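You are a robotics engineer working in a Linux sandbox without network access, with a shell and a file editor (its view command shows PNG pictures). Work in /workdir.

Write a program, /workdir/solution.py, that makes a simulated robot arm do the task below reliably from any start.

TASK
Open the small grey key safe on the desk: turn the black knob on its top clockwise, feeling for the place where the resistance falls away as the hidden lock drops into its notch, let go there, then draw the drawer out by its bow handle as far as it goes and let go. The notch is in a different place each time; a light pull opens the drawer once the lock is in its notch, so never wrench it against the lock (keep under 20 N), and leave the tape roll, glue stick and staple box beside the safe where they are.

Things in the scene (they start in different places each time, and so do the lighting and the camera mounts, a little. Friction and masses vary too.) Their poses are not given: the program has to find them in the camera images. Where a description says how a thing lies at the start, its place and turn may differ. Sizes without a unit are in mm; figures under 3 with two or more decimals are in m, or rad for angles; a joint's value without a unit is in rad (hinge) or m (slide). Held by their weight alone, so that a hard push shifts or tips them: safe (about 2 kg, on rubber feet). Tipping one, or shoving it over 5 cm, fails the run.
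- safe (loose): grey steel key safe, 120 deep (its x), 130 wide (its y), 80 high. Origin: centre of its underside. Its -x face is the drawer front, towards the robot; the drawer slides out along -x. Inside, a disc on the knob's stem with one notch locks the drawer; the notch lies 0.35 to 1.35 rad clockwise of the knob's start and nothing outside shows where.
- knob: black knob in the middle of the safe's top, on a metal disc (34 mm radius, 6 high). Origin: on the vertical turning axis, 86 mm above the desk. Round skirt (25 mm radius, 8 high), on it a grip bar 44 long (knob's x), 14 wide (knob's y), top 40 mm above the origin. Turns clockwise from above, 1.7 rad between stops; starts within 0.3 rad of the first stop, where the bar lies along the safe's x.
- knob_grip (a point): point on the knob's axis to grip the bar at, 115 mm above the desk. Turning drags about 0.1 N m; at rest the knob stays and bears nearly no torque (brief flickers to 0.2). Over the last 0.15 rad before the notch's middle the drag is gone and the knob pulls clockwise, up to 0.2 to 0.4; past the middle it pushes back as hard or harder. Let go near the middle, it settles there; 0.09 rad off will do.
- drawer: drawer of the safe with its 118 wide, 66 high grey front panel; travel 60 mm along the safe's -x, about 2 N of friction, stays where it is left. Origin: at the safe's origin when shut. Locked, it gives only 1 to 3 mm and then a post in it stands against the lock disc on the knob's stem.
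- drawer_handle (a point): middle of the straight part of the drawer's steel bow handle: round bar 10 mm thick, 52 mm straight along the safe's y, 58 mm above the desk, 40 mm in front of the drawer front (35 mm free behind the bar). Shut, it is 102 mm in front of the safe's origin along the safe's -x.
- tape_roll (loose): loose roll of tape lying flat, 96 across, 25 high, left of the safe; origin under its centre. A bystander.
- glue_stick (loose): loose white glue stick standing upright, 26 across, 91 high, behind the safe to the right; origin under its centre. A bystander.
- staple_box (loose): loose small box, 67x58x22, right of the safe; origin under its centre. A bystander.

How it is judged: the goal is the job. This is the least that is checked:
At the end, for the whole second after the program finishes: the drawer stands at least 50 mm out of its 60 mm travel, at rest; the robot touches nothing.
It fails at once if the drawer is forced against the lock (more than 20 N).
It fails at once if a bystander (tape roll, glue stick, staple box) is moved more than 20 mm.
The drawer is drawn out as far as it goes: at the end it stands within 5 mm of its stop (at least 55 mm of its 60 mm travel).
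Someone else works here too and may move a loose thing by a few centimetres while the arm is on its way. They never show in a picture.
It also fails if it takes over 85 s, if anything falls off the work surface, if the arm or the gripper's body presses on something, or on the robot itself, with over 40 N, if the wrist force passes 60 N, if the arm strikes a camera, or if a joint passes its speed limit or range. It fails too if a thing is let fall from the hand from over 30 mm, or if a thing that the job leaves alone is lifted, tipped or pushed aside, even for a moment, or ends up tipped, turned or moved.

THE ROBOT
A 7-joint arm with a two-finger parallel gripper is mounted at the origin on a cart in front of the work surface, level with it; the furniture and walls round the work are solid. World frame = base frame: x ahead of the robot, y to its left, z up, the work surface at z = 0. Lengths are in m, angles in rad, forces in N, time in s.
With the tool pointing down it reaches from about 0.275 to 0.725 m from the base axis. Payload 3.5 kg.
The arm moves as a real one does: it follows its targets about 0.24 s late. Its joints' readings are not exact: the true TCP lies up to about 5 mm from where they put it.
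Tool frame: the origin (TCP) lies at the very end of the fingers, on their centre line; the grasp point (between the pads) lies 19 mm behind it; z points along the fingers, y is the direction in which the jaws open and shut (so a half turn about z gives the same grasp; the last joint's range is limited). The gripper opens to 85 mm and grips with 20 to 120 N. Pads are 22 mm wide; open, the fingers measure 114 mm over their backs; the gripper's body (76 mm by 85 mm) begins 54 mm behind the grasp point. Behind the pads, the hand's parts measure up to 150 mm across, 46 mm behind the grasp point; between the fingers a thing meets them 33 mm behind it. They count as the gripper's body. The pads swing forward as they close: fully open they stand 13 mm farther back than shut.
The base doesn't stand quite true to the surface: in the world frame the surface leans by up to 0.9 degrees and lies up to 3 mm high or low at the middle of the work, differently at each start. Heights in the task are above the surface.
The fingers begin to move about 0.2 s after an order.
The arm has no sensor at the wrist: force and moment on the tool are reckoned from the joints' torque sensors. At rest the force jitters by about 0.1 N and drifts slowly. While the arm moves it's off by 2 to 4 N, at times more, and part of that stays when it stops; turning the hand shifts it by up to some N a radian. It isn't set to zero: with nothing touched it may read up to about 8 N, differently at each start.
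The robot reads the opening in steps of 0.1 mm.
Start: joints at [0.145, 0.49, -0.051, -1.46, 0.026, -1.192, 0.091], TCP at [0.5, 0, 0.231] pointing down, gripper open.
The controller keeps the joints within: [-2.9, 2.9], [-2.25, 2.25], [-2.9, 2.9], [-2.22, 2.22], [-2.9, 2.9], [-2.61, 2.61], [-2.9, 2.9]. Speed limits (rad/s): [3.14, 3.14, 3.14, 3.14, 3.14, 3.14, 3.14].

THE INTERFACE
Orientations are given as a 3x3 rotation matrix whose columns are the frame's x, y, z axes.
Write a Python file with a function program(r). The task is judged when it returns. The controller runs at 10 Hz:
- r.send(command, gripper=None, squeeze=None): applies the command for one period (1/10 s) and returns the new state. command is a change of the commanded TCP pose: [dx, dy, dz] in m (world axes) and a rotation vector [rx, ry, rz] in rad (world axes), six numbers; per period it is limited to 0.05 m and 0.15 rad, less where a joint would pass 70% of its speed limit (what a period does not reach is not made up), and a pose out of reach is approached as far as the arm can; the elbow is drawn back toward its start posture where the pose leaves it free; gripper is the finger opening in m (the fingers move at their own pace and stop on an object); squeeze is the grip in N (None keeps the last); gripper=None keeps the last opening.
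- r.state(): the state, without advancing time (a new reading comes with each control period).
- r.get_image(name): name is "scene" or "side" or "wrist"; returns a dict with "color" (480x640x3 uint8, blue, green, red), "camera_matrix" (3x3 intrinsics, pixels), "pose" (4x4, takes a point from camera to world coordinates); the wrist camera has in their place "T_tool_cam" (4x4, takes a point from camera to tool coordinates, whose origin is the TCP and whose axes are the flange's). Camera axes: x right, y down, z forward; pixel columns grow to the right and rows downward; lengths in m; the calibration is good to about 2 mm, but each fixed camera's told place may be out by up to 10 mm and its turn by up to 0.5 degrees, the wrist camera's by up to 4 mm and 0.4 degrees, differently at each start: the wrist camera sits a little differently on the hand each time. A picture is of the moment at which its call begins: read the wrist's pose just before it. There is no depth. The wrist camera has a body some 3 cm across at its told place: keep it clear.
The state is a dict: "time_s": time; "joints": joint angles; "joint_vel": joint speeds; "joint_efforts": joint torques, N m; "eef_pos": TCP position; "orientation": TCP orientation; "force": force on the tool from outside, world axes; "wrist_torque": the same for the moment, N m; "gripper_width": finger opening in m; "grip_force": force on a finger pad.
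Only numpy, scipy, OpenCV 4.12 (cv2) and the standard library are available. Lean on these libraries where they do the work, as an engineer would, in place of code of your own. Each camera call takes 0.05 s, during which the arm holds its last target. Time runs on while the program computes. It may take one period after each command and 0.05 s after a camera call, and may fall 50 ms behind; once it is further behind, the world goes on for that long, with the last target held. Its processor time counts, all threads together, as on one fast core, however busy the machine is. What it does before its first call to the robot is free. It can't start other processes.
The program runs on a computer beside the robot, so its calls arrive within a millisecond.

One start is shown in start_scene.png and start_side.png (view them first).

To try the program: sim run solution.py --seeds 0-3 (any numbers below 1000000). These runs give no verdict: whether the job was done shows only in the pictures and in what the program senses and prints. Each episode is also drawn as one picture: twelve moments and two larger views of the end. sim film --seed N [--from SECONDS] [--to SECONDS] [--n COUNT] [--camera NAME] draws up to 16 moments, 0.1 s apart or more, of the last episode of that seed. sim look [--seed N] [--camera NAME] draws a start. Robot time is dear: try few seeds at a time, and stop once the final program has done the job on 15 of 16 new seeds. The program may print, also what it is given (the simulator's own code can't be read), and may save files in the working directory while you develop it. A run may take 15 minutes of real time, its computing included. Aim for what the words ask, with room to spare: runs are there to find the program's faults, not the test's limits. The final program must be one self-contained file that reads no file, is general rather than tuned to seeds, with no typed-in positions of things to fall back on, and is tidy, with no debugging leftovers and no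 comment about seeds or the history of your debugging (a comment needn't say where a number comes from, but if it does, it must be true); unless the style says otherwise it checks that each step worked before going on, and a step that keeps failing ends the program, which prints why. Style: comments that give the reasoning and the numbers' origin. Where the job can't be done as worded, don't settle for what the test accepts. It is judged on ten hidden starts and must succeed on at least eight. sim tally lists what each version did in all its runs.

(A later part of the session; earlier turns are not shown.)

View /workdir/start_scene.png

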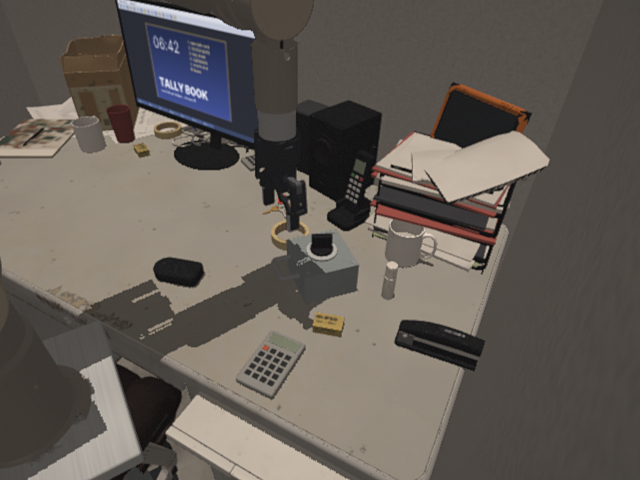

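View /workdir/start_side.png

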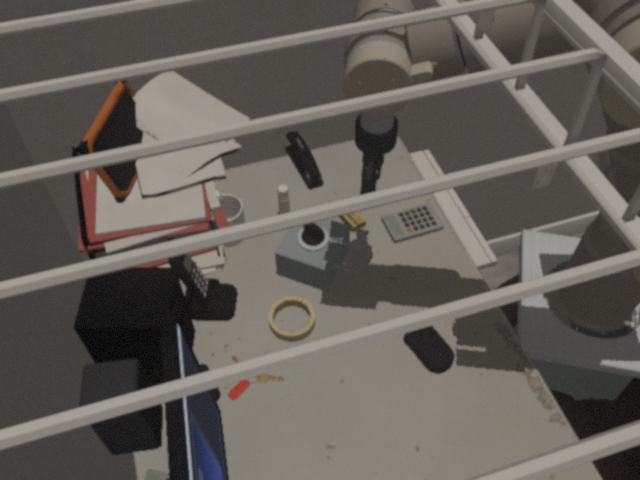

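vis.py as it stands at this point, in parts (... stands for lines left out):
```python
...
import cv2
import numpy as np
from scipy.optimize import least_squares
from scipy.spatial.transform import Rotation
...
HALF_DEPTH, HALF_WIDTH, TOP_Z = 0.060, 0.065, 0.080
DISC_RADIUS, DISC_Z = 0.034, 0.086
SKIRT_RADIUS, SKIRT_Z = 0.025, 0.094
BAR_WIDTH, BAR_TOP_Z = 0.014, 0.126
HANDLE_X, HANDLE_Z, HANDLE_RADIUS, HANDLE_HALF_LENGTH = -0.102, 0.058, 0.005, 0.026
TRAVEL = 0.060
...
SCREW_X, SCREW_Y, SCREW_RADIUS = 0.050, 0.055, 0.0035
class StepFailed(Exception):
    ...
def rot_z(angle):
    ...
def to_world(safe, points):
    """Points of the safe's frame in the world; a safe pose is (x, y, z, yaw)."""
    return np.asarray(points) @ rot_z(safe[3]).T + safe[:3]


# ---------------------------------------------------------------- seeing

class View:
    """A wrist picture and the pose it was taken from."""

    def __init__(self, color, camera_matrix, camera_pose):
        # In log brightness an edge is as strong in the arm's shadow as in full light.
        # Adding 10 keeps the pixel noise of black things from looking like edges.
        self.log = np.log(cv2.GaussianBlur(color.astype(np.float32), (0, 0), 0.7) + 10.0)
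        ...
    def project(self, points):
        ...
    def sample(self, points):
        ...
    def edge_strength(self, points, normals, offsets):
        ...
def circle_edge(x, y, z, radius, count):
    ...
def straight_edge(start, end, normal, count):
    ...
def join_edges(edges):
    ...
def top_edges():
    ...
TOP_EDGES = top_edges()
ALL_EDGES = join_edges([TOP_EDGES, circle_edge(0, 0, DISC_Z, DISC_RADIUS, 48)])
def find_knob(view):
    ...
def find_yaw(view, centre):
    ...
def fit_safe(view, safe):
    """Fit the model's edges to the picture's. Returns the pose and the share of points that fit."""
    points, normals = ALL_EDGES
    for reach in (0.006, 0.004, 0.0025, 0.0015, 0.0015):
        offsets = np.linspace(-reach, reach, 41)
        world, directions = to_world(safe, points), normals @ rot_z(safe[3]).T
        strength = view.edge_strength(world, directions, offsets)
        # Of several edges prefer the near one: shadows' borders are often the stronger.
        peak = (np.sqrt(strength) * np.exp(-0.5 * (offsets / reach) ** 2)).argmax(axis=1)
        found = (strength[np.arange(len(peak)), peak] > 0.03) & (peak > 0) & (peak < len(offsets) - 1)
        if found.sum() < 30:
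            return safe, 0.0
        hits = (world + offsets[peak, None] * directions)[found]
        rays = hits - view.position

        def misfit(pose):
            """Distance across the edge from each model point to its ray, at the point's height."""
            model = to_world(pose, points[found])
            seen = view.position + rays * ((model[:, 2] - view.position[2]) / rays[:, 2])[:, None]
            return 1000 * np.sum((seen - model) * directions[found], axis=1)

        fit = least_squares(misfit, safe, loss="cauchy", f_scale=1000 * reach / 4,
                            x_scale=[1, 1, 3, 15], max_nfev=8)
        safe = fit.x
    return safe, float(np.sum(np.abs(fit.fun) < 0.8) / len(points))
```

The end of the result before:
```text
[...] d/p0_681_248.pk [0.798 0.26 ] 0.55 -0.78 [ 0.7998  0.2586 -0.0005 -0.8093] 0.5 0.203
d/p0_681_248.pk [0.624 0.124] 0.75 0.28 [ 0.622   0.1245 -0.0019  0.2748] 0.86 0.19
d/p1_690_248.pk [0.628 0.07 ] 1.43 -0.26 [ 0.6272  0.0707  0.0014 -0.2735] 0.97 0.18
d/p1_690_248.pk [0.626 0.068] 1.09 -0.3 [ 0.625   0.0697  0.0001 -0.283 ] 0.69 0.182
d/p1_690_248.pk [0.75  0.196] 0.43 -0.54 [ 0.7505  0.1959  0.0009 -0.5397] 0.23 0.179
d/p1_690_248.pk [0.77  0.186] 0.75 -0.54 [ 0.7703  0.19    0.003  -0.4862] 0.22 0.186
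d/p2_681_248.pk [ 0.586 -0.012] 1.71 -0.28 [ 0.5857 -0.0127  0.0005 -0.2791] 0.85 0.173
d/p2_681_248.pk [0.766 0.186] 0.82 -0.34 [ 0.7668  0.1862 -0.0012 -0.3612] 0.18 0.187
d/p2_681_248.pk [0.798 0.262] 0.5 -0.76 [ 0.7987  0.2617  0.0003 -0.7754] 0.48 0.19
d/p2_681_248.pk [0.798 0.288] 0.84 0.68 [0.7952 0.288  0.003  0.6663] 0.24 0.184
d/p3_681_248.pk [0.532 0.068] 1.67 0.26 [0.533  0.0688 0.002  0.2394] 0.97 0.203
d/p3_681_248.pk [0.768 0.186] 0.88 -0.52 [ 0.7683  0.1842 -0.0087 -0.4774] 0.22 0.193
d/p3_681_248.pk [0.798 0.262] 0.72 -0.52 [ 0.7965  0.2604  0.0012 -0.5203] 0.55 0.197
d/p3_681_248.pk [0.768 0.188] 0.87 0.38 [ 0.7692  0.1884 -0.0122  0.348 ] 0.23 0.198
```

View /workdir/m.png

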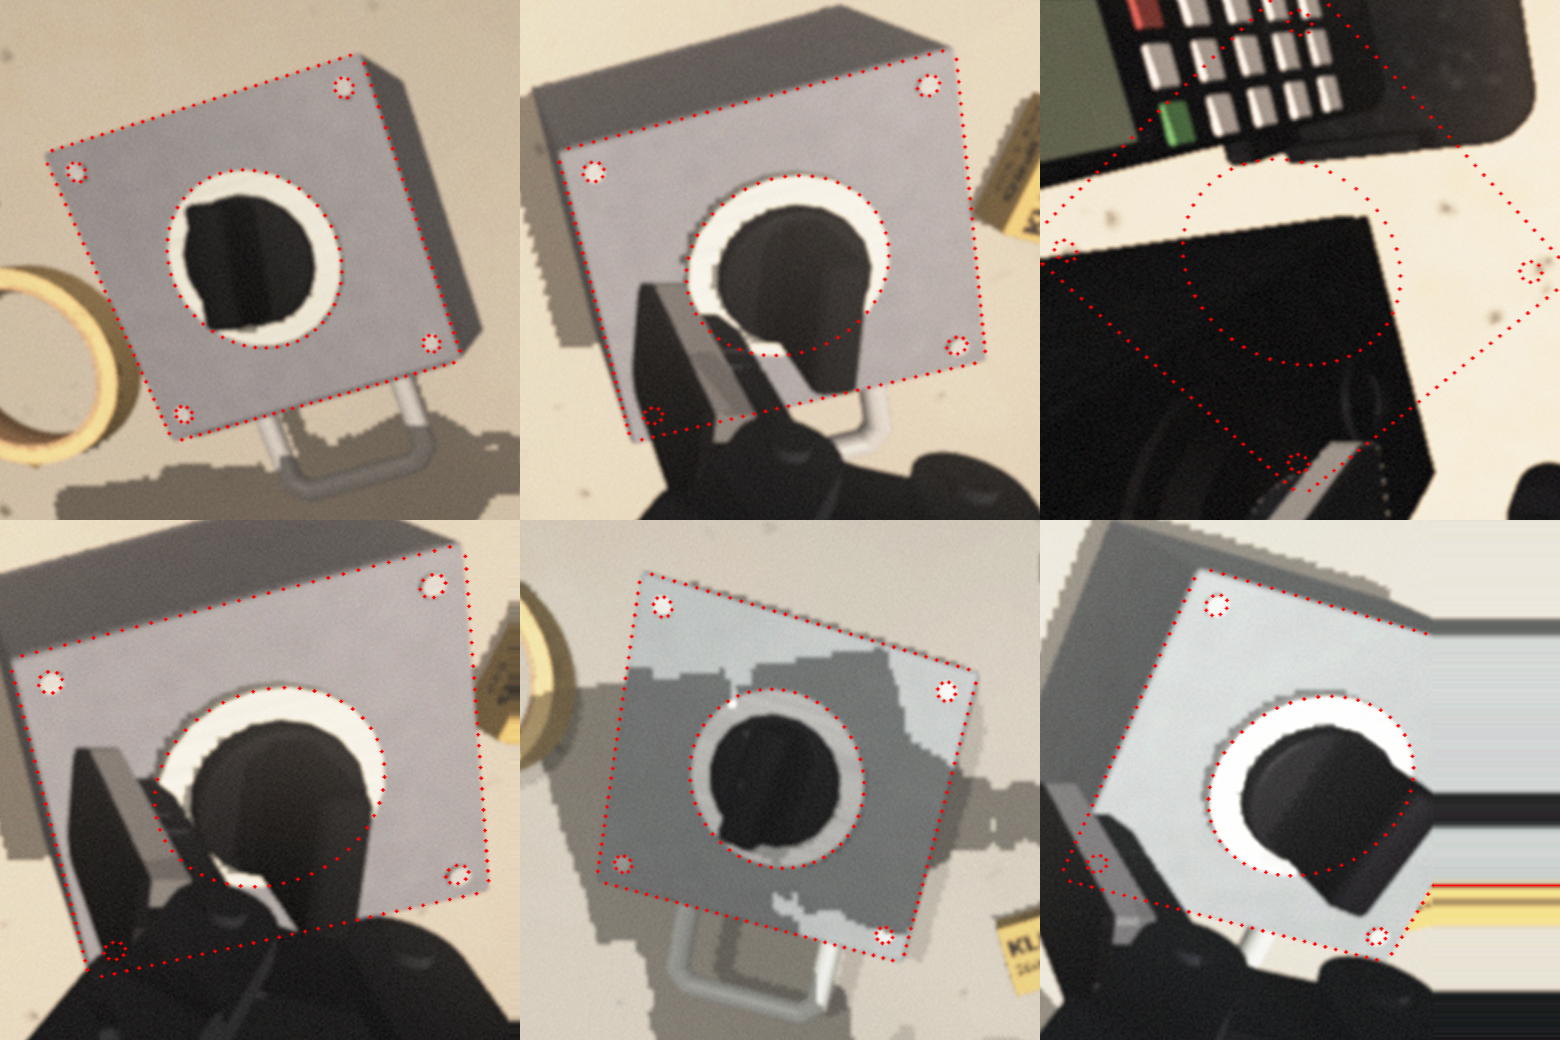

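```bash
cd /workdir; cat > mot.py <<'E'


# ---------------------------------------------------------------- moving

PERIOD = 0.1


def pointing_down(yaw):
    return rot_z(yaw) @ np.diag([1.0, -1.0, -1.0])


class Arm:
    """The arm with its tool pointing down; keeps the commanded position and yaw."""

    def __init__(self, robot):
        self.robot = robot
        self.position = np.array([0.5, 0.0, 0.231])  # the start pose of the description
        self.yaw = 0.0
        self.state = robot.state()
        self.camera_offset = np.zeros(3)  # correction of the camera's told place, in tool axes

    def step(self, shift=(0.0, 0.0, 0.0), turn=0.0, **gripper):
        self.state = self.robot.send([*shift, 0.0, 0.0, turn], **gripper)
        self.position = self.position + shift
        self.yaw += turn
        return self.state

    def wait(self, seconds, **gripper):
        return [self.step(**gripper) for _ in range(round(seconds / PERIOD))]

    def move(self, position, yaw, speed=0.12, settle=0.6):
        shift, turn = np.asarray(position) - self.position, yaw - self.yaw
        seconds = max(np.linalg.norm(shift) / speed, abs(turn) / 0.8, 0.4)
        u = np.linspace(0, 1, int(np.ceil(seconds / PERIOD)) + 1)
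        for share in np.diff(u * u * (3 - 2 * u)):
            self.step(share * shift, share * turn)
        self.wait(settle)

    def view(self):
        state = self.robot.state()
        image = self.robot.get_image("wrist")
        tool = np.eye(4)
        tool[:3, :3] = state["orientation"]
        tool[:3, 3] = state["eef_pos"] + state["orientation"] @ self.camera_offset
        return View(image["color"], image["camera_matrix"], tool @ image["T_tool_cam"])
E
cat > exp.py <<'E'
def look(arm):
    v=arm.view();k,sc=find_knob(v);y=find_yaw(v,k);s,q=fit_safe(v,np.array([*k,0,y]));print(arm.state['time_s'],s,q,sc)
    assert q>.6 and sc>.8
    return s
def program(r):
    arm=Arm(r)
    arm.move([.57,0,.29],0); s=look(arm)
    arm.move(to_world(s,[0,0,.18]),s[3]-1.57); a=look(arm); Ra=pointing_down(arm.yaw)
    arm.move(to_world(a,[0,0,.18]),a[3]-.1); b=look(arm); Rb=pointing_down(arm.yaw)
    d=np.linalg.solve((Ra-Rb)[:2,:2],(b-a)[:2]); print('offset',d); arm.camera_offset[:2]=d
    s=look(arm)
    arm.move(to_world(s,[0,0,.145]),s[3]-.1); s=look(arm)
    arm.move(to_world(s,[0,0,.104]),s[3]-.1,speed=.05); arm.view()
    arm.wait(1.8,gripper=0,squeeze=50); arm.view()
    t0=arm.state['wrist_torque'][2]; low=0
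    for i in range(160):
        st=arm.step(turn=-.01); t=st['wrist_torque'][2]-t0
        low=min(low,t)
        if t>.5 or (low<-.15 and t>.25): break
    arm.wait(1)
    for i in range(15): arm.step(turn=.01)
    arm.wait(1)
    arm.wait(1.5,gripper=.085); arm.view()
    arm.move(to_world(s,[0,0,.16]),arm.yaw); look(arm)
    arm.move(to_world(s,[HANDLE_X,0,.16]),s[3]-1.57); arm.view()
E
cat > hook.py <<'E'

_program=program
def program(r):
    import pickle,os
    np.set_printoptions(precision=4,suppress=True)
    L=dict(s=[],im=[])
    class W:
        def send(self,c,**k):
            s=r.send(c,**k); L['s'].append(dict(s,cmd=np.array(c))); return s
        def state(self): return r.state()
        def get_image(self,n):
            s=r.state(); i=r.get_image(n); L['im'].append((s,i)); return i
    try: _program(W())
    finally:
        f=L['s'][0]['force']; n='d/%s_%d_%d_%d.pk'%('TAG',*(f*100)); print('log',n)
        pickle.dump(L,open(n,'wb'))
E
cat > plot.py <<'E'
import sys,pickle,numpy as np,cv2
def panel(x,ys,title,W=800,H=230):
    im=np.full((H,W,3),255,np.uint8); lo=min(y.min() for y in ys);hi=max(y.max() for y in ys)+1e-9
    X=lambda v:50+(v-x.min())/(np.ptp(x)+1e-9)*(W-60);Y=lambda v:H-20-(v-lo)/(hi-lo)*(H-40)
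    for v in np.linspace(lo,hi,6): cv2.line(im,(50,int(Y(v))),(W,int(Y(v))),(225,)*3);cv2.putText(im,'%.2f'%v,(0,int(Y(v))),0,.4,(0,0,0))
    for v in np.linspace(x.min(),x.max(),11): cv2.line(im,(int(X(v)),10),(int(X(v)),H-20),(225,)*3);cv2.putText(im,'%.2f'%v,(int(X(v))-20,H-5),0,.4,(0,0,0))
    for y,c in zip(ys,[(0,0,255),(0,150,0),(255,0,0),(0,0,0)]): cv2.polylines(im,[np.c_[X(x),Y(y)].astype(np.int32)],False,c,1,cv2.LINE_AA)
    cv2.putText(im,title,(60,14),0,.5,(0,0,0));return im
def load(f):
    L=pickle.load(open(f,'rb'));S={k:np.array([s[k] for s in L['s']]) for k in L['s'][0]};S['yaw']=np.arctan2(S['orientation'][:,1,0],S['orientation'][:,0,0]);return S,L['im']
if __name__=='__main__':
  rows=[]
  for f in sys.argv[1:]:
    S,_=load(f);g=np.where(S['grip_force']>5)[0];m=slice(max(g[0]-25,0),g[-1]+20);t=S['time_s'][m]
    rows.append(np.hstack([panel(t,[S['wrist_torque'][m,2]-S['wrist_torque'][m,2][0],-S['joint_efforts'][m,6],(S['yaw'][m]-S['yaw'][m][0])/3],f+' tz, -j7, yaw/3',H=300),panel(t,list((S['force'][m]-S['force'][m][0]).T)+[S['gripper_width'][m]*50],'F',H=300)]))
  cv2.imwrite('m.png',np.vstack(rows))
E
cat vis.py mot.py exp.py hook.py | sed s/TAG/e1/ > dev.py; sim run dev.py --seeds 0,7,13; python3 plot.py d/e1*
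```

View /workdir/m.png

```text
seed 0: ran (36.91 s, 0.31 s of it while the program computed)
  peaks (forces smoothed over 0.04 s; joint_speed as a share of its limit): {'wrist_N': 12.15, 'joint_speed': 0.33}
  printed:
    1.4 [ 0.5857 -0.0128  0.0006 -0.2797] 0.865 1.719201683998108
    4.5083 [ 0.5882 -0.0107  0.0035 -0.2846] 0.895 1.6533138751983643
    7.1083 [ 0.5858 -0.0124  0.0024 -0.2813] 0.93 1.7332775592803955
    offset [ 0.0022 -0.0004]
    7.1083 [ 0.5881 -0.0129  0.0025 -0.2801] 0.92 1.725211501121521
    8.2917 [ 0.5879 -0.0132  0.0026 -0.2794] 0.935 1.728027105331421
    33.95 [ 0.588  -0.0128  0.0035 -0.2832] 0.88 1.7520250082015991
    log d/e1_242_140_-255.pk
seed 7: ran (31.38 s, 0.28 s of it while the program computed)
  peaks (forces smoothed over 0.04 s; joint_speed as a share of its limit): {'wrist_N': 13.81, 'joint_speed': 0.36}
  printed:
    1.4 [0.5331 0.0687 0.0024 0.2394] 0.975 1.6606862545013428
    3.825 [0.5353 0.0693 0.0024 0.2333] 0.95 1.7192106246948242
    6.4333 [0.5334 0.0694 0.0015 0.2359] 0.94 1.8561413288116455
    offset [0.0007 0.0012]
    6.4333 [0.5342 0.0684 0.0015 0.2356] 0.955 1.8357124328613281
    7.5833 [0.5343 0.0684 0.0013 0.2369] 0.945 1.8223432302474976
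    28.4333 [0.5345 0.0684 0.002  0.2368] 0.94 1.7117061614990234
    log d/e1_94_-221_-28.pk
seed 13: ran (27.82 s, 0.32 s of it while the program computed)
  peaks (forces smoothed over 0.04 s; joint_speed as a share of its limit): {'wrist_N': 15.58, 'joint_speed': 0.37}
  printed:
    1.4 [ 0.6274  0.0707  0.0019 -0.2733] 0.92 1.4309160709381104
    4.5167 [ 0.6236  0.0732  0.0015 -0.278 ] 0.965 1.2700715065002441
    7.1167 [ 0.6255  0.0705  0.0019 -0.2771] 0.96 1.3897405862808228
    offset [-0.0004 -0.0024]
    7.1167 [ 0.6261  0.0729  0.002  -0.2779] 0.99 1.3833292722702026
    8.3167 [ 0.6259  0.073   0.0016 -0.2763] 0.945 1.424782156944275
    24.5667 [ 0.6259  0.0736  0.0006 -0.2784] 0.98 1.3166579008102417
    log d/e1_-265_435_93.pk
seed 0 drawn, picture: /workdir/pics/film_8_0.png
seed 7 drawn, picture: /workdir/pics/film_8_7.png
seed 13 drawn, picture: /workdir/pics/film_8_13.png
3 run
```

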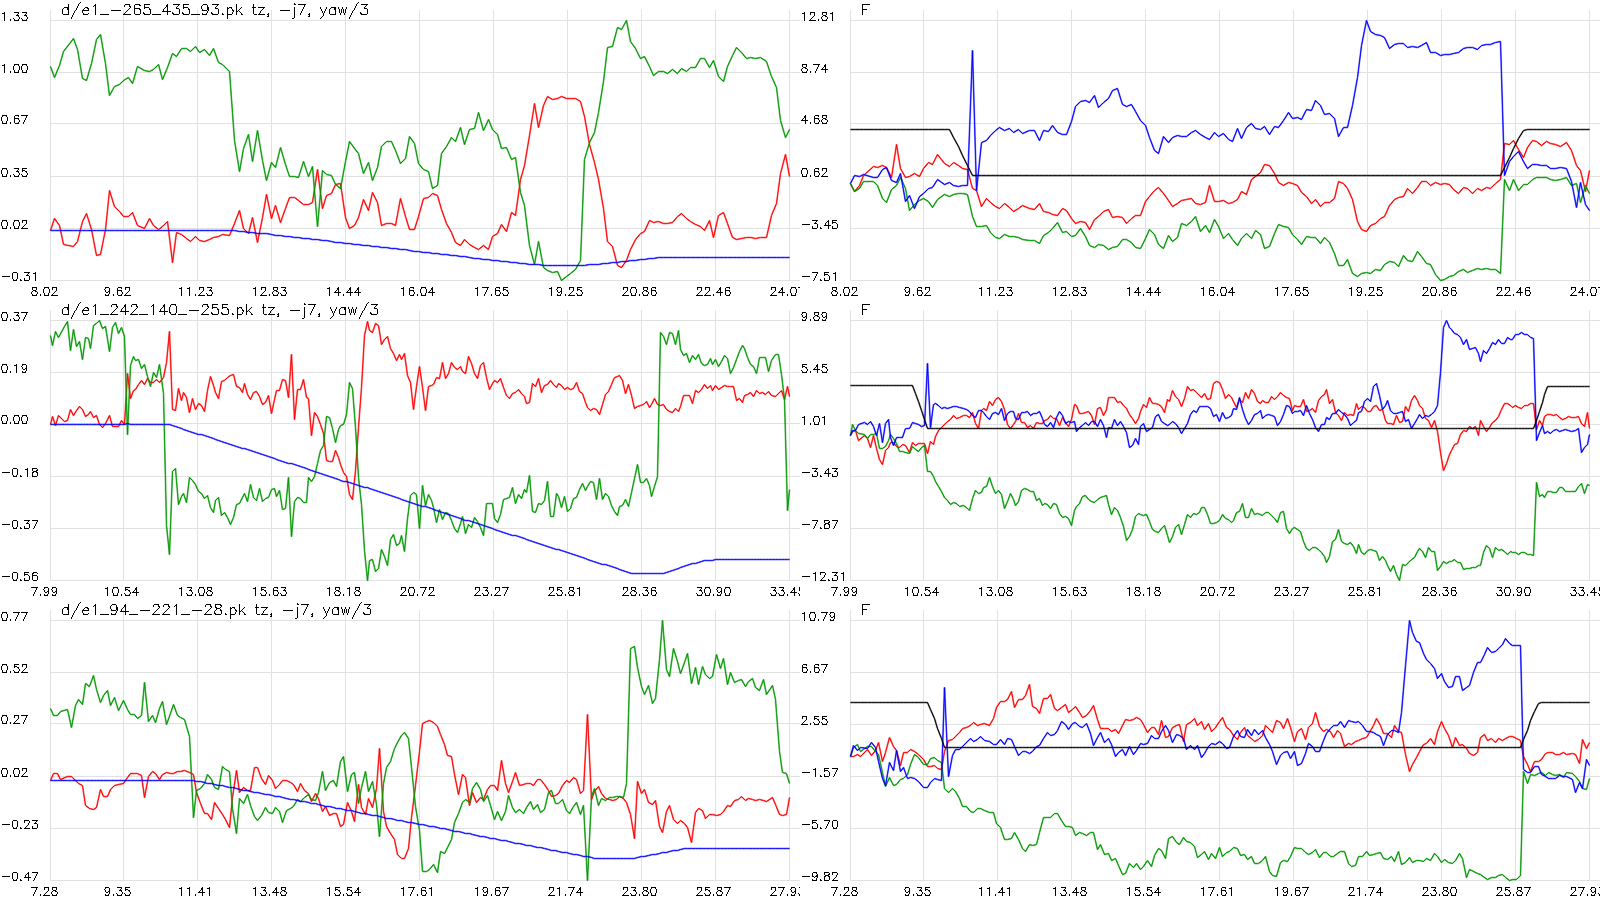

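```bash
cd /workdir; cat > p2.py <<'E'
from plot import *
import glob
rows=[];ims=[]
for f in sorted(glob.glob('d/e1*')):
    S,I=load(f);m=(S['grip_force']>5)&(S['cmd'][:,5]<0); a=-(S['yaw'][m]-S['yaw'][m][0]); k=a<1.1
    T=S['wrist_torque'][m][k];T=T-T[:20].mean(0); j=-S['joint_efforts'][m,6][k]
    rows.append(np.hstack([panel(a[k],[T[:,2],-(j-j[5:20].mean())],f,H=300),panel(a[k],list(T.T),'T',H=300)]))
    print(np.round(np.c_[a[k],T[:,2]],2)[35:80].T)
    ims.append(np.hstack([cv2.resize(I[i][1]['color'],(480,360)) for i in (3,6,7,9)]))
cv2.imwrite('m.png',np.vstack(rows));cv2.imwrite('m2.png',np.vstack(ims))
E
python3 p2.py
```

View /workdir/m.png

View /workdir/m2.png

```text
[[ 0.33  0.34  0.35  0.36  0.38  0.39  0.4   0.41  0.42  0.43  0.44  0.45
   0.46  0.47  0.48  0.49  0.5   0.51  0.52  0.53  0.54  0.55  0.56  0.57
   0.58  0.59  0.6   0.61  0.62  0.63  0.63]
 [-0.07 -0.08  0.08 -0.03 -0.11 -0.11 -0.03  0.09  0.09  0.11  0.1   0.02
  -0.07 -0.13 -0.19 -0.21 -0.17 -0.21 -0.22 -0.24 -0.21 -0.24 -0.16 -0.14
  -0.08 -0.12 -0.   -0.02  0.2   0.29  0.48]]
[[ 0.34  0.35  0.36  0.37  0.38  0.39  0.4   0.41  0.42  0.43  0.44  0.45
   0.46  0.47  0.48  0.49  0.5   0.51  0.52  0.53  0.54  0.55  0.56  0.57
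   0.58  0.59  0.6   0.61  0.62  0.63  0.64  0.65  0.66  0.67  0.67  0.68
   0.69  0.7   0.71  0.72  0.73  0.74  0.75  0.77  0.78]
 [-0.03 -0.01 -0.07 -0.02  0.01  0.01  0.05  0.04 -0.02  0.13 -0.1   0.01
   0.01  0.05 -0.02 -0.02 -0.15 -0.07 -0.08 -0.11 -0.14 -0.24 -0.25 -0.24
  -0.21 -0.23 -0.26 -0.28 -0.3  -0.36 -0.38 -0.28 -0.13  0.02  0.2   0.26
   0.22  0.22  0.25  0.24  0.17  0.19  0.2   0.16  0.14]]
[[ 0.34  0.34  0.36  0.36  0.38  0.39  0.4   0.41  0.42  0.43  0.44  0.45
   0.46  0.47  0.48  0.49  0.5   0.51  0.51  0.53  0.54  0.55  0.56  0.57
   0.58  0.59  0.6   0.61  0.62  0.62  0.63  0.64  0.65  0.66  0.67  0.68
   0.69  0.7   0.71  0.72  0.73  0.74  0.75  0.77  0.77]
 [ 0.01 -0.01 -0.07 -0.05 -0.09 -0.08 -0.08 -0.15 -0.13 -0.03 -0.07 -0.12
   0.05 -0.06 -0.09 -0.01 -0.05  0.04  0.23 -0.07 -0.15 -0.18 -0.21 -0.28
  -0.3  -0.3  -0.25 -0.1   0.05  0.21  0.35  0.36  0.36  0.35  0.33  0.3
   0.25  0.2   0.19  0.11  0.01  0.11  0.09 -0.04  0.02]]
```

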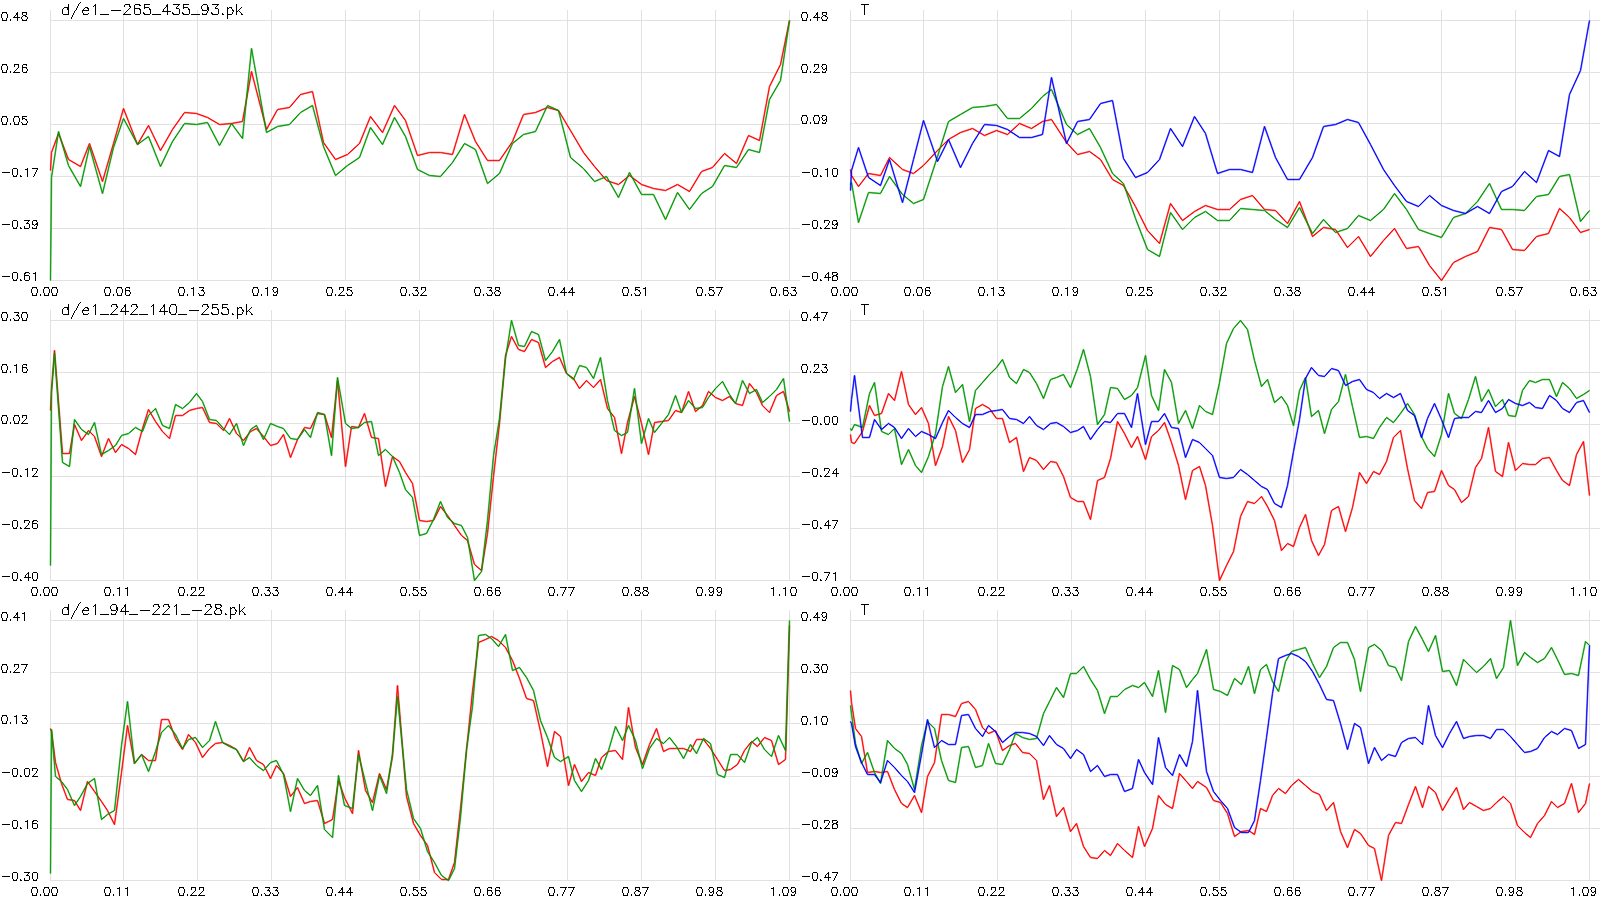

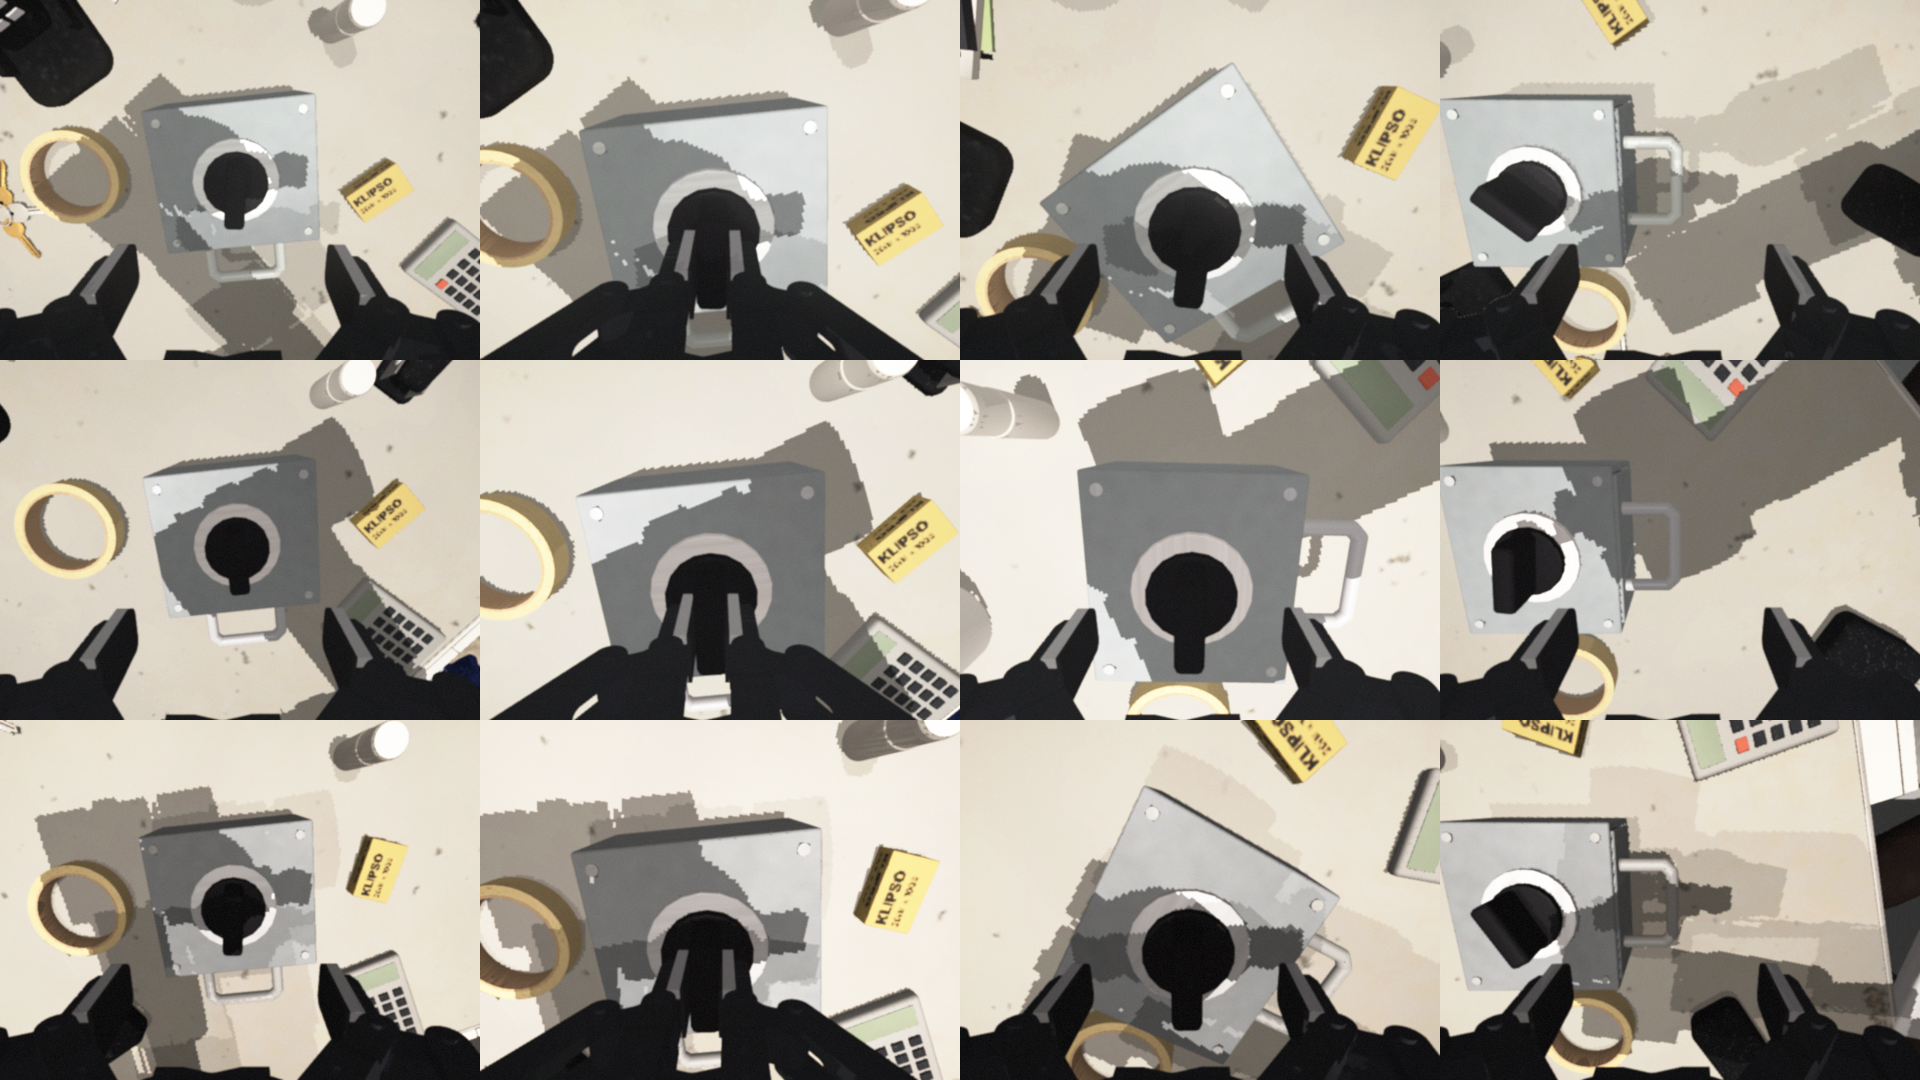

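```bash
cd /workdir; python3 - <<'E'
s=open('vis.py').read()
s=s.replace('''    return safe, float(np.sum(np.abs(fit.fun) < 0.8) / len(points))
''','''    in_picture = np.isfinite(view.sample(to_world(safe, points)[:, None])[:, 0, 0])
    return safe, float(np.sum(np.abs(fit.fun) < 0.8) / max(in_picture.sum(), len(points) / 2))


def find_safe(view):
    """The safe's pose from one picture, or None if it does not show."""
    centre, contrast = find_knob(view)
    safe, share = fit_safe(view, np.array([*centre, 0.0, find_yaw(view, centre)]))
    return safe if contrast > MIN_KNOB_CONTRAST and share > MIN_EDGE_SHARE else None
''')
s=s.replace('''class View:''','''# Measured in wrist pictures: the knob's contrast is 1.2 or more and over 0.8 of the safe's edge
# points fit; desk clutter reaches a contrast of 0.9 or a share of 0.55, but not both.
MIN_KNOB_CONTRAST = 0.7
MIN_EDGE_SHARE = 0.6


class View:''').replace("seeing\n\n#","seeing\n\n#")
s+='''

# ---------------------------------------------------------------- moving

PERIOD = 0.1
FULLY_OPEN = 0.085
BUMP_FORCE = 12.0  # well over the 2 to 4 N by which the force reading is off in motion


def yaw_of(state):
    return np.arctan2(state["orientation"][1, 0], state["orientation"][0, 0])


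class Arm:
    """The arm with its tool pointing down. Commands are changes, so it keeps their sum."""

    def __init__(self, robot):
        self.robot = robot
        self.state = robot.state()
        self.camera_offset = np.zeros(3)  # correction of the camera's told place, in tool axes
        self.take_pose_from_reading()

    def take_pose_from_reading(self):
        """Free and at rest, the arm stands at its commanded pose."""
        self.position, self.yaw = self.state["eef_pos"].copy(), yaw_of(self.state)

    def step(self, shift=(0.0, 0.0, 0.0), turn=0.0, **gripper):
        self.state = self.robot.send([*shift, 0.0, 0.0, turn], **gripper)
        self.position = self.position + shift
        self.yaw += turn
        return self.state

    def wait(self, seconds, **gripper):
        return [self.step(**gripper) for _ in range(round(seconds / PERIOD))]

    def resting_force(self):
        return np.mean([state["force"] for state in self.wait(0.3)], axis=0)

    def move(self, position, yaw, speed=0.12, settle=0.6, guarded=False):
        """Ease along a straight line; 0.8 rad/s keeps the joints under half their speed limit.
        A guarded move that meets something goes back to where it began and returns False."""
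        start, start_yaw, free_force = self.position, self.yaw, self.state["force"]
        shift, turn = np.asarray(position) - start, yaw - start_yaw
        seconds = max(np.linalg.norm(shift) / speed, abs(turn) / 0.8, 0.3)
        u = np.linspace(0, 1, int(np.ceil(seconds / PERIOD)) + 1)
        for share in [*np.diff(u * u * (3 - 2 * u)), *np.zeros(round(settle / PERIOD))]:
            self.step(share * shift, share * turn)
            if guarded and np.linalg.norm(self.state["force"] - free_force) > BUMP_FORCE:
                self.step(self.state["eef_pos"] - self.position)  # cancel what the arm still lags by
                self.move(start, start_yaw)
                return False
        return True

    def grip(self, thickness, squeeze):
        """Close the fingers; True if they hold something of the given thickness."""
        self.wait(1.1, gripper=0.0, squeeze=squeeze)  # 0.2 s delay, 0.6 s for a full stroke
        return abs(self.state["gripper_width"] - thickness) < 0.004 and self.state["grip_force"] > squeeze / 4

    def release(self, opening):
        for _ in range(20):
            if abs(self.step(gripper=opening)["gripper_width"] - opening) < 0.002:
                return
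        raise StepFailed("the fingers do not open")

    def rise(self, z):
        self.move([*self.position[:2], z], self.yaw, settle=0.2)

    def view(self):
        state = self.robot.state()
        image = self.robot.get_image("wrist")
        tool = np.eye(4)
        tool[:3, :3] = state["orientation"]
        tool[:3, 3] = state["eef_pos"] + state["orientation"] @ self.camera_offset
        return View(image["color"], image["camera_matrix"], tool @ image["T_tool_cam"])


# ---------------------------------------------------------------- finding and reaching the safe

TRIES = 3
# From these the wrist camera covers the desk within reach: middle first, then left and right.
SURVEY_POSITIONS = [(0.57, 0.0, 0.29), (0.55, 0.12, 0.29), (0.55, -0.12, 0.29)]
LOOK_Z = 0.18    # the whole top is in the picture and clear of the fingers
HOVER_Z = 0.148  # fingertips 22 mm over the knob


def survey(arm):
    """Find the safe from high above."""
    for position in SURVEY_POSITIONS:
        arm.move(position, 0.0, settle=0.8)
        arm.take_pose_from_reading()
        safe = find_safe(arm.view())
        if safe is not None:
            return safe
    raise StepFailed("the safe is not to be seen")


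def hover(arm, safe, point, turn):
    """Bring the TCP to a point of the safe's frame, turned by `turn` against the safe, and
    return the safe's pose as seen from there. Follows the safe if someone has moved it."""
    for _ in range(TRIES + 1):
        arm.move(to_world(safe, point), safe[3] + turn)
        seen = find_safe(arm.view())
        if seen is None:
            arm.rise(LOOK_Z)
            safe = survey(arm)
        elif np.linalg.norm(to_world(seen, point)[:2] - arm.position[:2]) < 0.008:  # twice the camera's 4 mm
            return seen
        else:
            safe = seen
    raise StepFailed("the safe is never where it was last seen")


def calibrate_camera(arm, safe):
    """The camera's told place may be 4 mm out, which would put the hand's turning axis beside
    the knob's. That error turns with the hand and the safe does not, so two looks a quarter
    turn apart give its sideways part."""
    for _ in range(TRIES):
        first = hover(arm, safe, [0, 0, LOOK_Z], -np.pi / 2)
        first_axes = arm.state["orientation"]
        safe = hover(arm, first, [0, 0, LOOK_Z], -KNOB_GRIP_ANGLE)
        axes = arm.state["orientation"]
        offset = np.linalg.solve((first_axes - axes)[:2, :2], (safe - first)[:2])
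        # More than the mount's tolerances can explain means the safe was moved between the looks.
        if np.linalg.norm(offset) < 0.008 and abs(safe[3] - first[3]) < 0.03:
            arm.camera_offset[:2] = offset
            return safe + [*(axes[:2, :2] @ offset), 0, 0]
    raise StepFailed("two looks at the safe never agree")


def take_hold(arm, safe, name, point, turn, opening, thickness, squeeze):
    """Come down on a bar at a point of the safe's frame and grip it.
    Returns the safe's pose and the force read with the hand in place but still free."""
    for _ in range(TRIES):
        arm.step(gripper=opening)
        safe = hover(arm, safe, [*point[:2], HOVER_Z], turn)
        if arm.move(to_world(safe, point), safe[3] + turn, speed=0.04, settle=0.4, guarded=True):
            free_force = arm.resting_force()
            if arm.grip(thickness, squeeze):
                return safe, free_force
            arm.release(opening)
            arm.rise(safe[2] + HOVER_Z)
        print(f"missed the {name}")
    raise StepFailed(f"cannot get hold of the {name}")


# ---------------------------------------------------------------- the knob
# Knob angles count clockwise from the first stop, where the bar lies along the safe's x.

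# The bar starts between 0 and 0.3 rad. The closing pads square it to this angle, which
# is still short of where the earliest notch (0.35 rad) begins to pull (0.2 rad).
KNOB_GRIP_ANGLE = 0.1
KNOB_TCP_Z = SKIRT_Z + 0.010  # clear of the skirt even with the camera's height 4 mm out
KNOB_SQUEEZE = 45.0           # on 22 mm pads this carries about 1 N m, twice what the notch takes
EARLIEST_NOTCH, LAST_ANGLE = 0.30, 1.69  # just short of the earliest notch and of the second stop
TURN_STEP = 0.01              # per period: some fifteen readings while the knob pulls
# Through the notch's middle the torque swings from a pull to a push, each of 0.2 N m or more.
NOTCH_RISE = 0.33
MAX_TORQUE = 0.7              # over the drag; more could twist the safe on its feet


def torque_rise(angles, torques):
    """How far the latest torques stand above those a little before, and the angle in between.
    A difference over 0.1 rad is blind to the reading's offset and slow drift, and medians
    are blind to its one-period flickers."""
    return np.median(torques[-3:]) - np.median(torques[-11:-5]), angles[-5]


def feel_for_notch(arm, safe, candidates, tried):
    """Turn clockwise until the knob's pull gives way to a push, and return the notch's angle.
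    `candidates` gathers (rise, angle) over all attempts: if no rise is clear by the end of the
    knob's travel, the best is taken. Angles in `tried` did not free the drawer."""
    def untried(angle):
        return angle > EARLIEST_NOTCH and all(abs(angle - other) > 0.07 for other in tried)

    angles, torques, best_rise = [], [], 0.0
    while safe[3] - arm.yaw < LAST_ANGLE:
        state = arm.step(turn=-TURN_STEP)
        angles.append(safe[3] - yaw_of(state))  # the angle read, as the arm lags its command
        torques.append(state["wrist_torque"][2])  # positive resists a clockwise turn
        if len(torques) < 14:  # a full window, after the jolt of starting
            continue
        rise, angle = torque_rise(angles, torques)
        if untried(angle):
            candidates.append((rise, angle))
            if best_rise > NOTCH_RISE and rise < best_rise + 0.05:  # the rise is over
                break
            best_rise = max(best_rise, rise)
        if min(torques[-2:]) - np.median(torques) > MAX_TORQUE:
            break
    remaining = [candidate for candidate in candidates if untried(candidate[1])]
    if not remaining:
        raise StepFailed("no notch to be felt")
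    rise, angle = max(remaining)
    print(f"notch felt at {angle:.2f} rad, torque rise {rise:.2f} N m")
    return angle


def set_knob(arm, safe, candidates, tried):
    """Grip the knob, turn it into the notch and let go there."""
    start = tried[-1] if tried else KNOB_GRIP_ANGLE
    safe, _ = take_hold(arm, safe, "knob", [0, 0, KNOB_TCP_Z], -start, FULLY_OPEN, BAR_WIDTH, KNOB_SQUEEZE)
    if tried:  # a run-up, so that a notch just past the false one is felt whole
        arm.move(arm.position, arm.yaw + 0.15, settle=0.2)
    notch = feel_for_notch(arm, safe, candidates, tried)
    arm.move(arm.position, safe[3] - notch)
    arm.release(0.05)
    arm.rise(safe[2] + HOVER_Z)
    tried.append(notch)
    return safe


# ---------------------------------------------------------------- the drawer

# The fingers are 14.5 mm thick, so at this opening the inner one has 10 mm to the bar and
# 10 mm to the drawer front. Holding the bar near the tips keeps the knuckles over the safe.
HANDLE_OPENING = 0.030
HANDLE_TCP_Z = HANDLE_Z - 0.012
HANDLE_SQUEEZE = 30.0
LOCK_TEST = 0.007   # a locked drawer gives 3 mm at most; the rest is for the give of arm and pads
LOCK_FORCE = 9.0    # over friction (2 N) and reading error (4 N), under half the 20 N allowed
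STOP_FORCE = 4.0    # rise over the sliding force that marks the end stop
CREEP = 0.0025      # m/s; at the arm's 0.24 s lag it runs on under 1 mm after a stop is felt


def pull(arm, outward, distance, speed, free_force, limit):
    """Pull by a distance. Returns False, having eased off, if the pull passes `limit` first."""
    steps = int(np.ceil(distance / (speed * PERIOD)))
    for _ in range(steps):
        state = arm.step(outward * distance / steps)
        if (free_force - state["force"]) @ outward > limit:
            arm.step(-outward * (0.3 * speed + 0.0005))  # the lag, and some of the strain
            return False
    return True


def draw_drawer(arm, safe):
    """Grip the handle and draw it to its stop. Returns the safe's pose and where the handle
    was let go, or None for the latter if the lock held."""
    safe, free_force = take_hold(arm, safe, "handle", [HANDLE_X, 0, HANDLE_TCP_Z], -np.pi / 2,
                                 HANDLE_OPENING, 2 * HANDLE_RADIUS, HANDLE_SQUEEZE)
    outward, shut = -rot_z(safe[3])[:, 0], arm.position
    handle = None
    if pull(arm, outward, LOCK_TEST, CREEP, free_force, LOCK_FORCE):
        arm.move(shut + outward * (TRAVEL - 0.005), arm.yaw, speed=0.02, settle=0.4, guarded=True)
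        pull(arm, outward, 0.009, CREEP, arm.resting_force(), STOP_FORCE)
        handle = arm.wait(0.5)[-1]["eef_pos"]
    else:
        arm.move(shut, arm.yaw)  # take the drawer's post off the lock disc again
    arm.release(HANDLE_OPENING)
    arm.rise(safe[2] + HOVER_Z)
    return safe, handle


def open_safe(arm):
    safe = calibrate_camera(arm, survey(arm))
    candidates, tried = [], []
    for _ in range(TRIES):
        safe = set_knob(arm, safe, candidates, tried)
        safe, handle = draw_drawer(arm, safe)
        if handle is not None:
            break
        print("the drawer is still locked")
    else:
        raise StepFailed("the drawer stays locked")
    arm.step(gripper=FULLY_OPEN)
    safe = hover(arm, safe, [HANDLE_X / 2, 0, LOOK_Z], -np.pi / 2)
    out = HANDLE_X - (rot_z(-safe[3]) @ (handle - safe[:3]))[0]
    print(f"the drawer is {1000 * out:.1f} mm out")


def program(r):
    try:
        open_safe(Arm(r))
    except StepFailed as failure:
        print(f"stopped: {failure}")
'''
open('solution.py','w').write(s)
E
cat > hook.py <<'E'

_program=program
_fit=fit_safe;_fk=find_knob
def find_knob(v):
    k,c=_fk(v); v.c=c; return k,c
def fit_safe(v,s):
    s,q=_fit(v,s); print('   see',s,'share %.2f contrast %.2f'%(q,getattr(v,'c',0))); return s,q
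def program(r):
    import pickle,os
    np.set_printoptions(precision=4,suppress=True)
    L=dict(s=[],im=[])
    class W:
        def send(self,c,**k):
            s=r.send(c,**k); L['s'].append(dict(s,cmd=np.array(c))); return s
        def state(self): return r.state()
        def get_image(self,n):
            s=r.state(); i=r.get_image(n); L['im'].append((s,i)); return i
    try: _program(W())
    finally:
        f=L['s'][0]['force']; n='d/%s_%d_%d_%d.pk'%('TAG',*(f*100)); print('log',n)
        pickle.dump(L,open(n,'wb'))
E
cat > p3.py <<'E'
from plot import *
rows=[];ims=[]
for f in sys.argv[1:]:
    S,I=load(f);g=S['grip_force']>5;m=g&(S['gripper_width']>.012)&(S['cmd'][:,5]<0); a=-(S['yaw'][m]-S['yaw'][m][0])
    h=np.where(g&(S['gripper_width']<.012))[0]
    row=[panel(a,[S['wrist_torque'][m,2]],f,W=500,H=240)]
    if len(h):
        k=slice(h[0]-45,h[-1]+25);y=S['yaw'][h[0]]+np.pi/2;R=np.array([[np.cos(y),np.sin(y),0],[-np.sin(y),np.cos(y),0],[0,0,1]])
        F=(S['force'][k]-S['force'][h[0]-8])@R.T;x=-((S['eef_pos'][k]-S['eef_pos'][h[0]-8])@R.T)[:,0]
        row.append(panel(S['time_s'][k],list(F.T)+[x*100],'F, x(cm)',W=900,H=240))
    else: row.append(np.zeros((240,900,3),np.uint8))
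    rows.append(np.hstack(row+[cv2.resize(I[-1][1]['color'],(320,240))]))
cv2.imwrite('m.png',np.vstack(rows))
E
cat solution.py hook.py | sed s/TAG/a/ > dev.py; sim run dev.py --seeds 0-3; python3 p3.py d/a_*
```

View /workdir/m.png

```text
seed 0: ran (40.43 s, 0.23 s of it while the program computed)
  peaks (forces smoothed over 0.04 s; joint_speed as a share of its limit): {'wrist_N': 12.41, 'joint_speed': 0.33}
  printed:
       see [ 0.5857 -0.0128  0.0009 -0.2791] share 0.86 contrast 1.70
       see [ 0.5883 -0.0106  0.0033 -0.285 ] share 0.85 contrast 1.66
       see [ 0.5858 -0.0124  0.0023 -0.2811] share 0.90 contrast 1.74
       see [ 0.588  -0.0131  0.0027 -0.2791] share 0.91 contrast 1.72
    notch felt at 0.75 rad, torque rise 0.54 N m
       see [ 0.5877 -0.012   0.0053 -0.2888] share 0.76 contrast 1.38
       see [ 0.588  -0.0122  0.0042 -0.2856] share 0.90 contrast 1.71
    the drawer is 60.2 mm out
    log d/a_242_140_-255.pk
seed 1: ran (39.6 s, 0.3 s of it while the program computed)
  peaks (forces smoothed over 0.04 s; joint_speed as a share of its limit): {'wrist_N': 10.57, 'joint_speed': 0.39}
  printed:
       see [0.6227 0.1252 0.0024 0.2753] share 0.99 contrast 1.61
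       see [0.6269 0.1249 0.0002 0.2758] share 0.97 contrast 1.28
       see [ 0.6223  0.125  -0.0001  0.2771] share 1.00 contrast 1.28
       see [ 0.6245  0.1223 -0.      0.2787] share 0.98 contrast 1.37
    notch felt at 0.84 rad, torque rise 0.43 N m
       see [0.6222 0.1215 0.0032 0.2571] share 0.77 contrast 1.44
       see [0.6246 0.1235 0.0001 0.2739] share 0.94 contrast 1.58
    the drawer is 60.5 mm out
    log d/a_-18_-366_-70.pk
seed 2: ran (42.86 s, 0.36 s of it while the program computed)
  peaks (forces smoothed over 0.04 s; joint_speed as a share of its limit): {'wrist_N': 16.11, 'joint_speed': 0.35}
  printed:
       see [ 0.602   0.017  -0.0019 -0.2377] share 0.85 contrast 1.59
       see [ 0.605   0.0208 -0.0016 -0.2474] share 0.94 contrast 1.70
       see [ 0.6016  0.0181 -0.0017 -0.239 ] share 0.93 contrast 1.67
       see [ 0.6046  0.0174 -0.0019 -0.2394] share 0.95 contrast 1.79
    notch felt at 1.00 rad, torque rise 0.55 N m
       see [ 0.6035  0.0179  0.0003 -0.2533] share 0.82 contrast 1.42
       see [ 0.6041  0.0185 -0.0017 -0.2522] share 0.93 contrast 1.56
    the drawer is 60.3 mm out
    log d/a_-42_-38_-350.pk
seed 3: ran (43.52 s, 0.32 s of it while the program computed)
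  peaks (forces smoothed over 0.04 s; joint_speed as a share of its limit): {'wrist_N': 12.27, 'joint_speed': 0.36}
  printed:
       see [ 0.5573  0.0521 -0.0021  0.0561] share 0.93 contrast 1.49
       see [ 0.5577  0.0516 -0.0014  0.0586] share 0.94 contrast 1.47
       see [ 0.5571  0.0523 -0.0026  0.061 ] share 0.96 contrast 1.51
       see [ 0.5571  0.0514 -0.0025  0.0605] share 0.93 contrast 1.52
    notch felt at 1.34 rad, torque rise 0.52 N m
       see [0.5525 0.0474 0.007  0.0577] share 0.70 contrast 1.01
       see [ 0.5573  0.0518 -0.0004  0.0579] share 0.94 contrast 1.53
    the drawer is 14.0 mm out
    log d/a_81_97_235.pk
seed 0 drawn, picture: /workdir/pics/film_12_0.png
seed 1 drawn, picture: /workdir/pics/film_12_1.png
seed 2 drawn, picture: /workdir/pics/film_12_2.png
seed 3 drawn, picture: /workdir/pics/film_12_3.png
4 run
```

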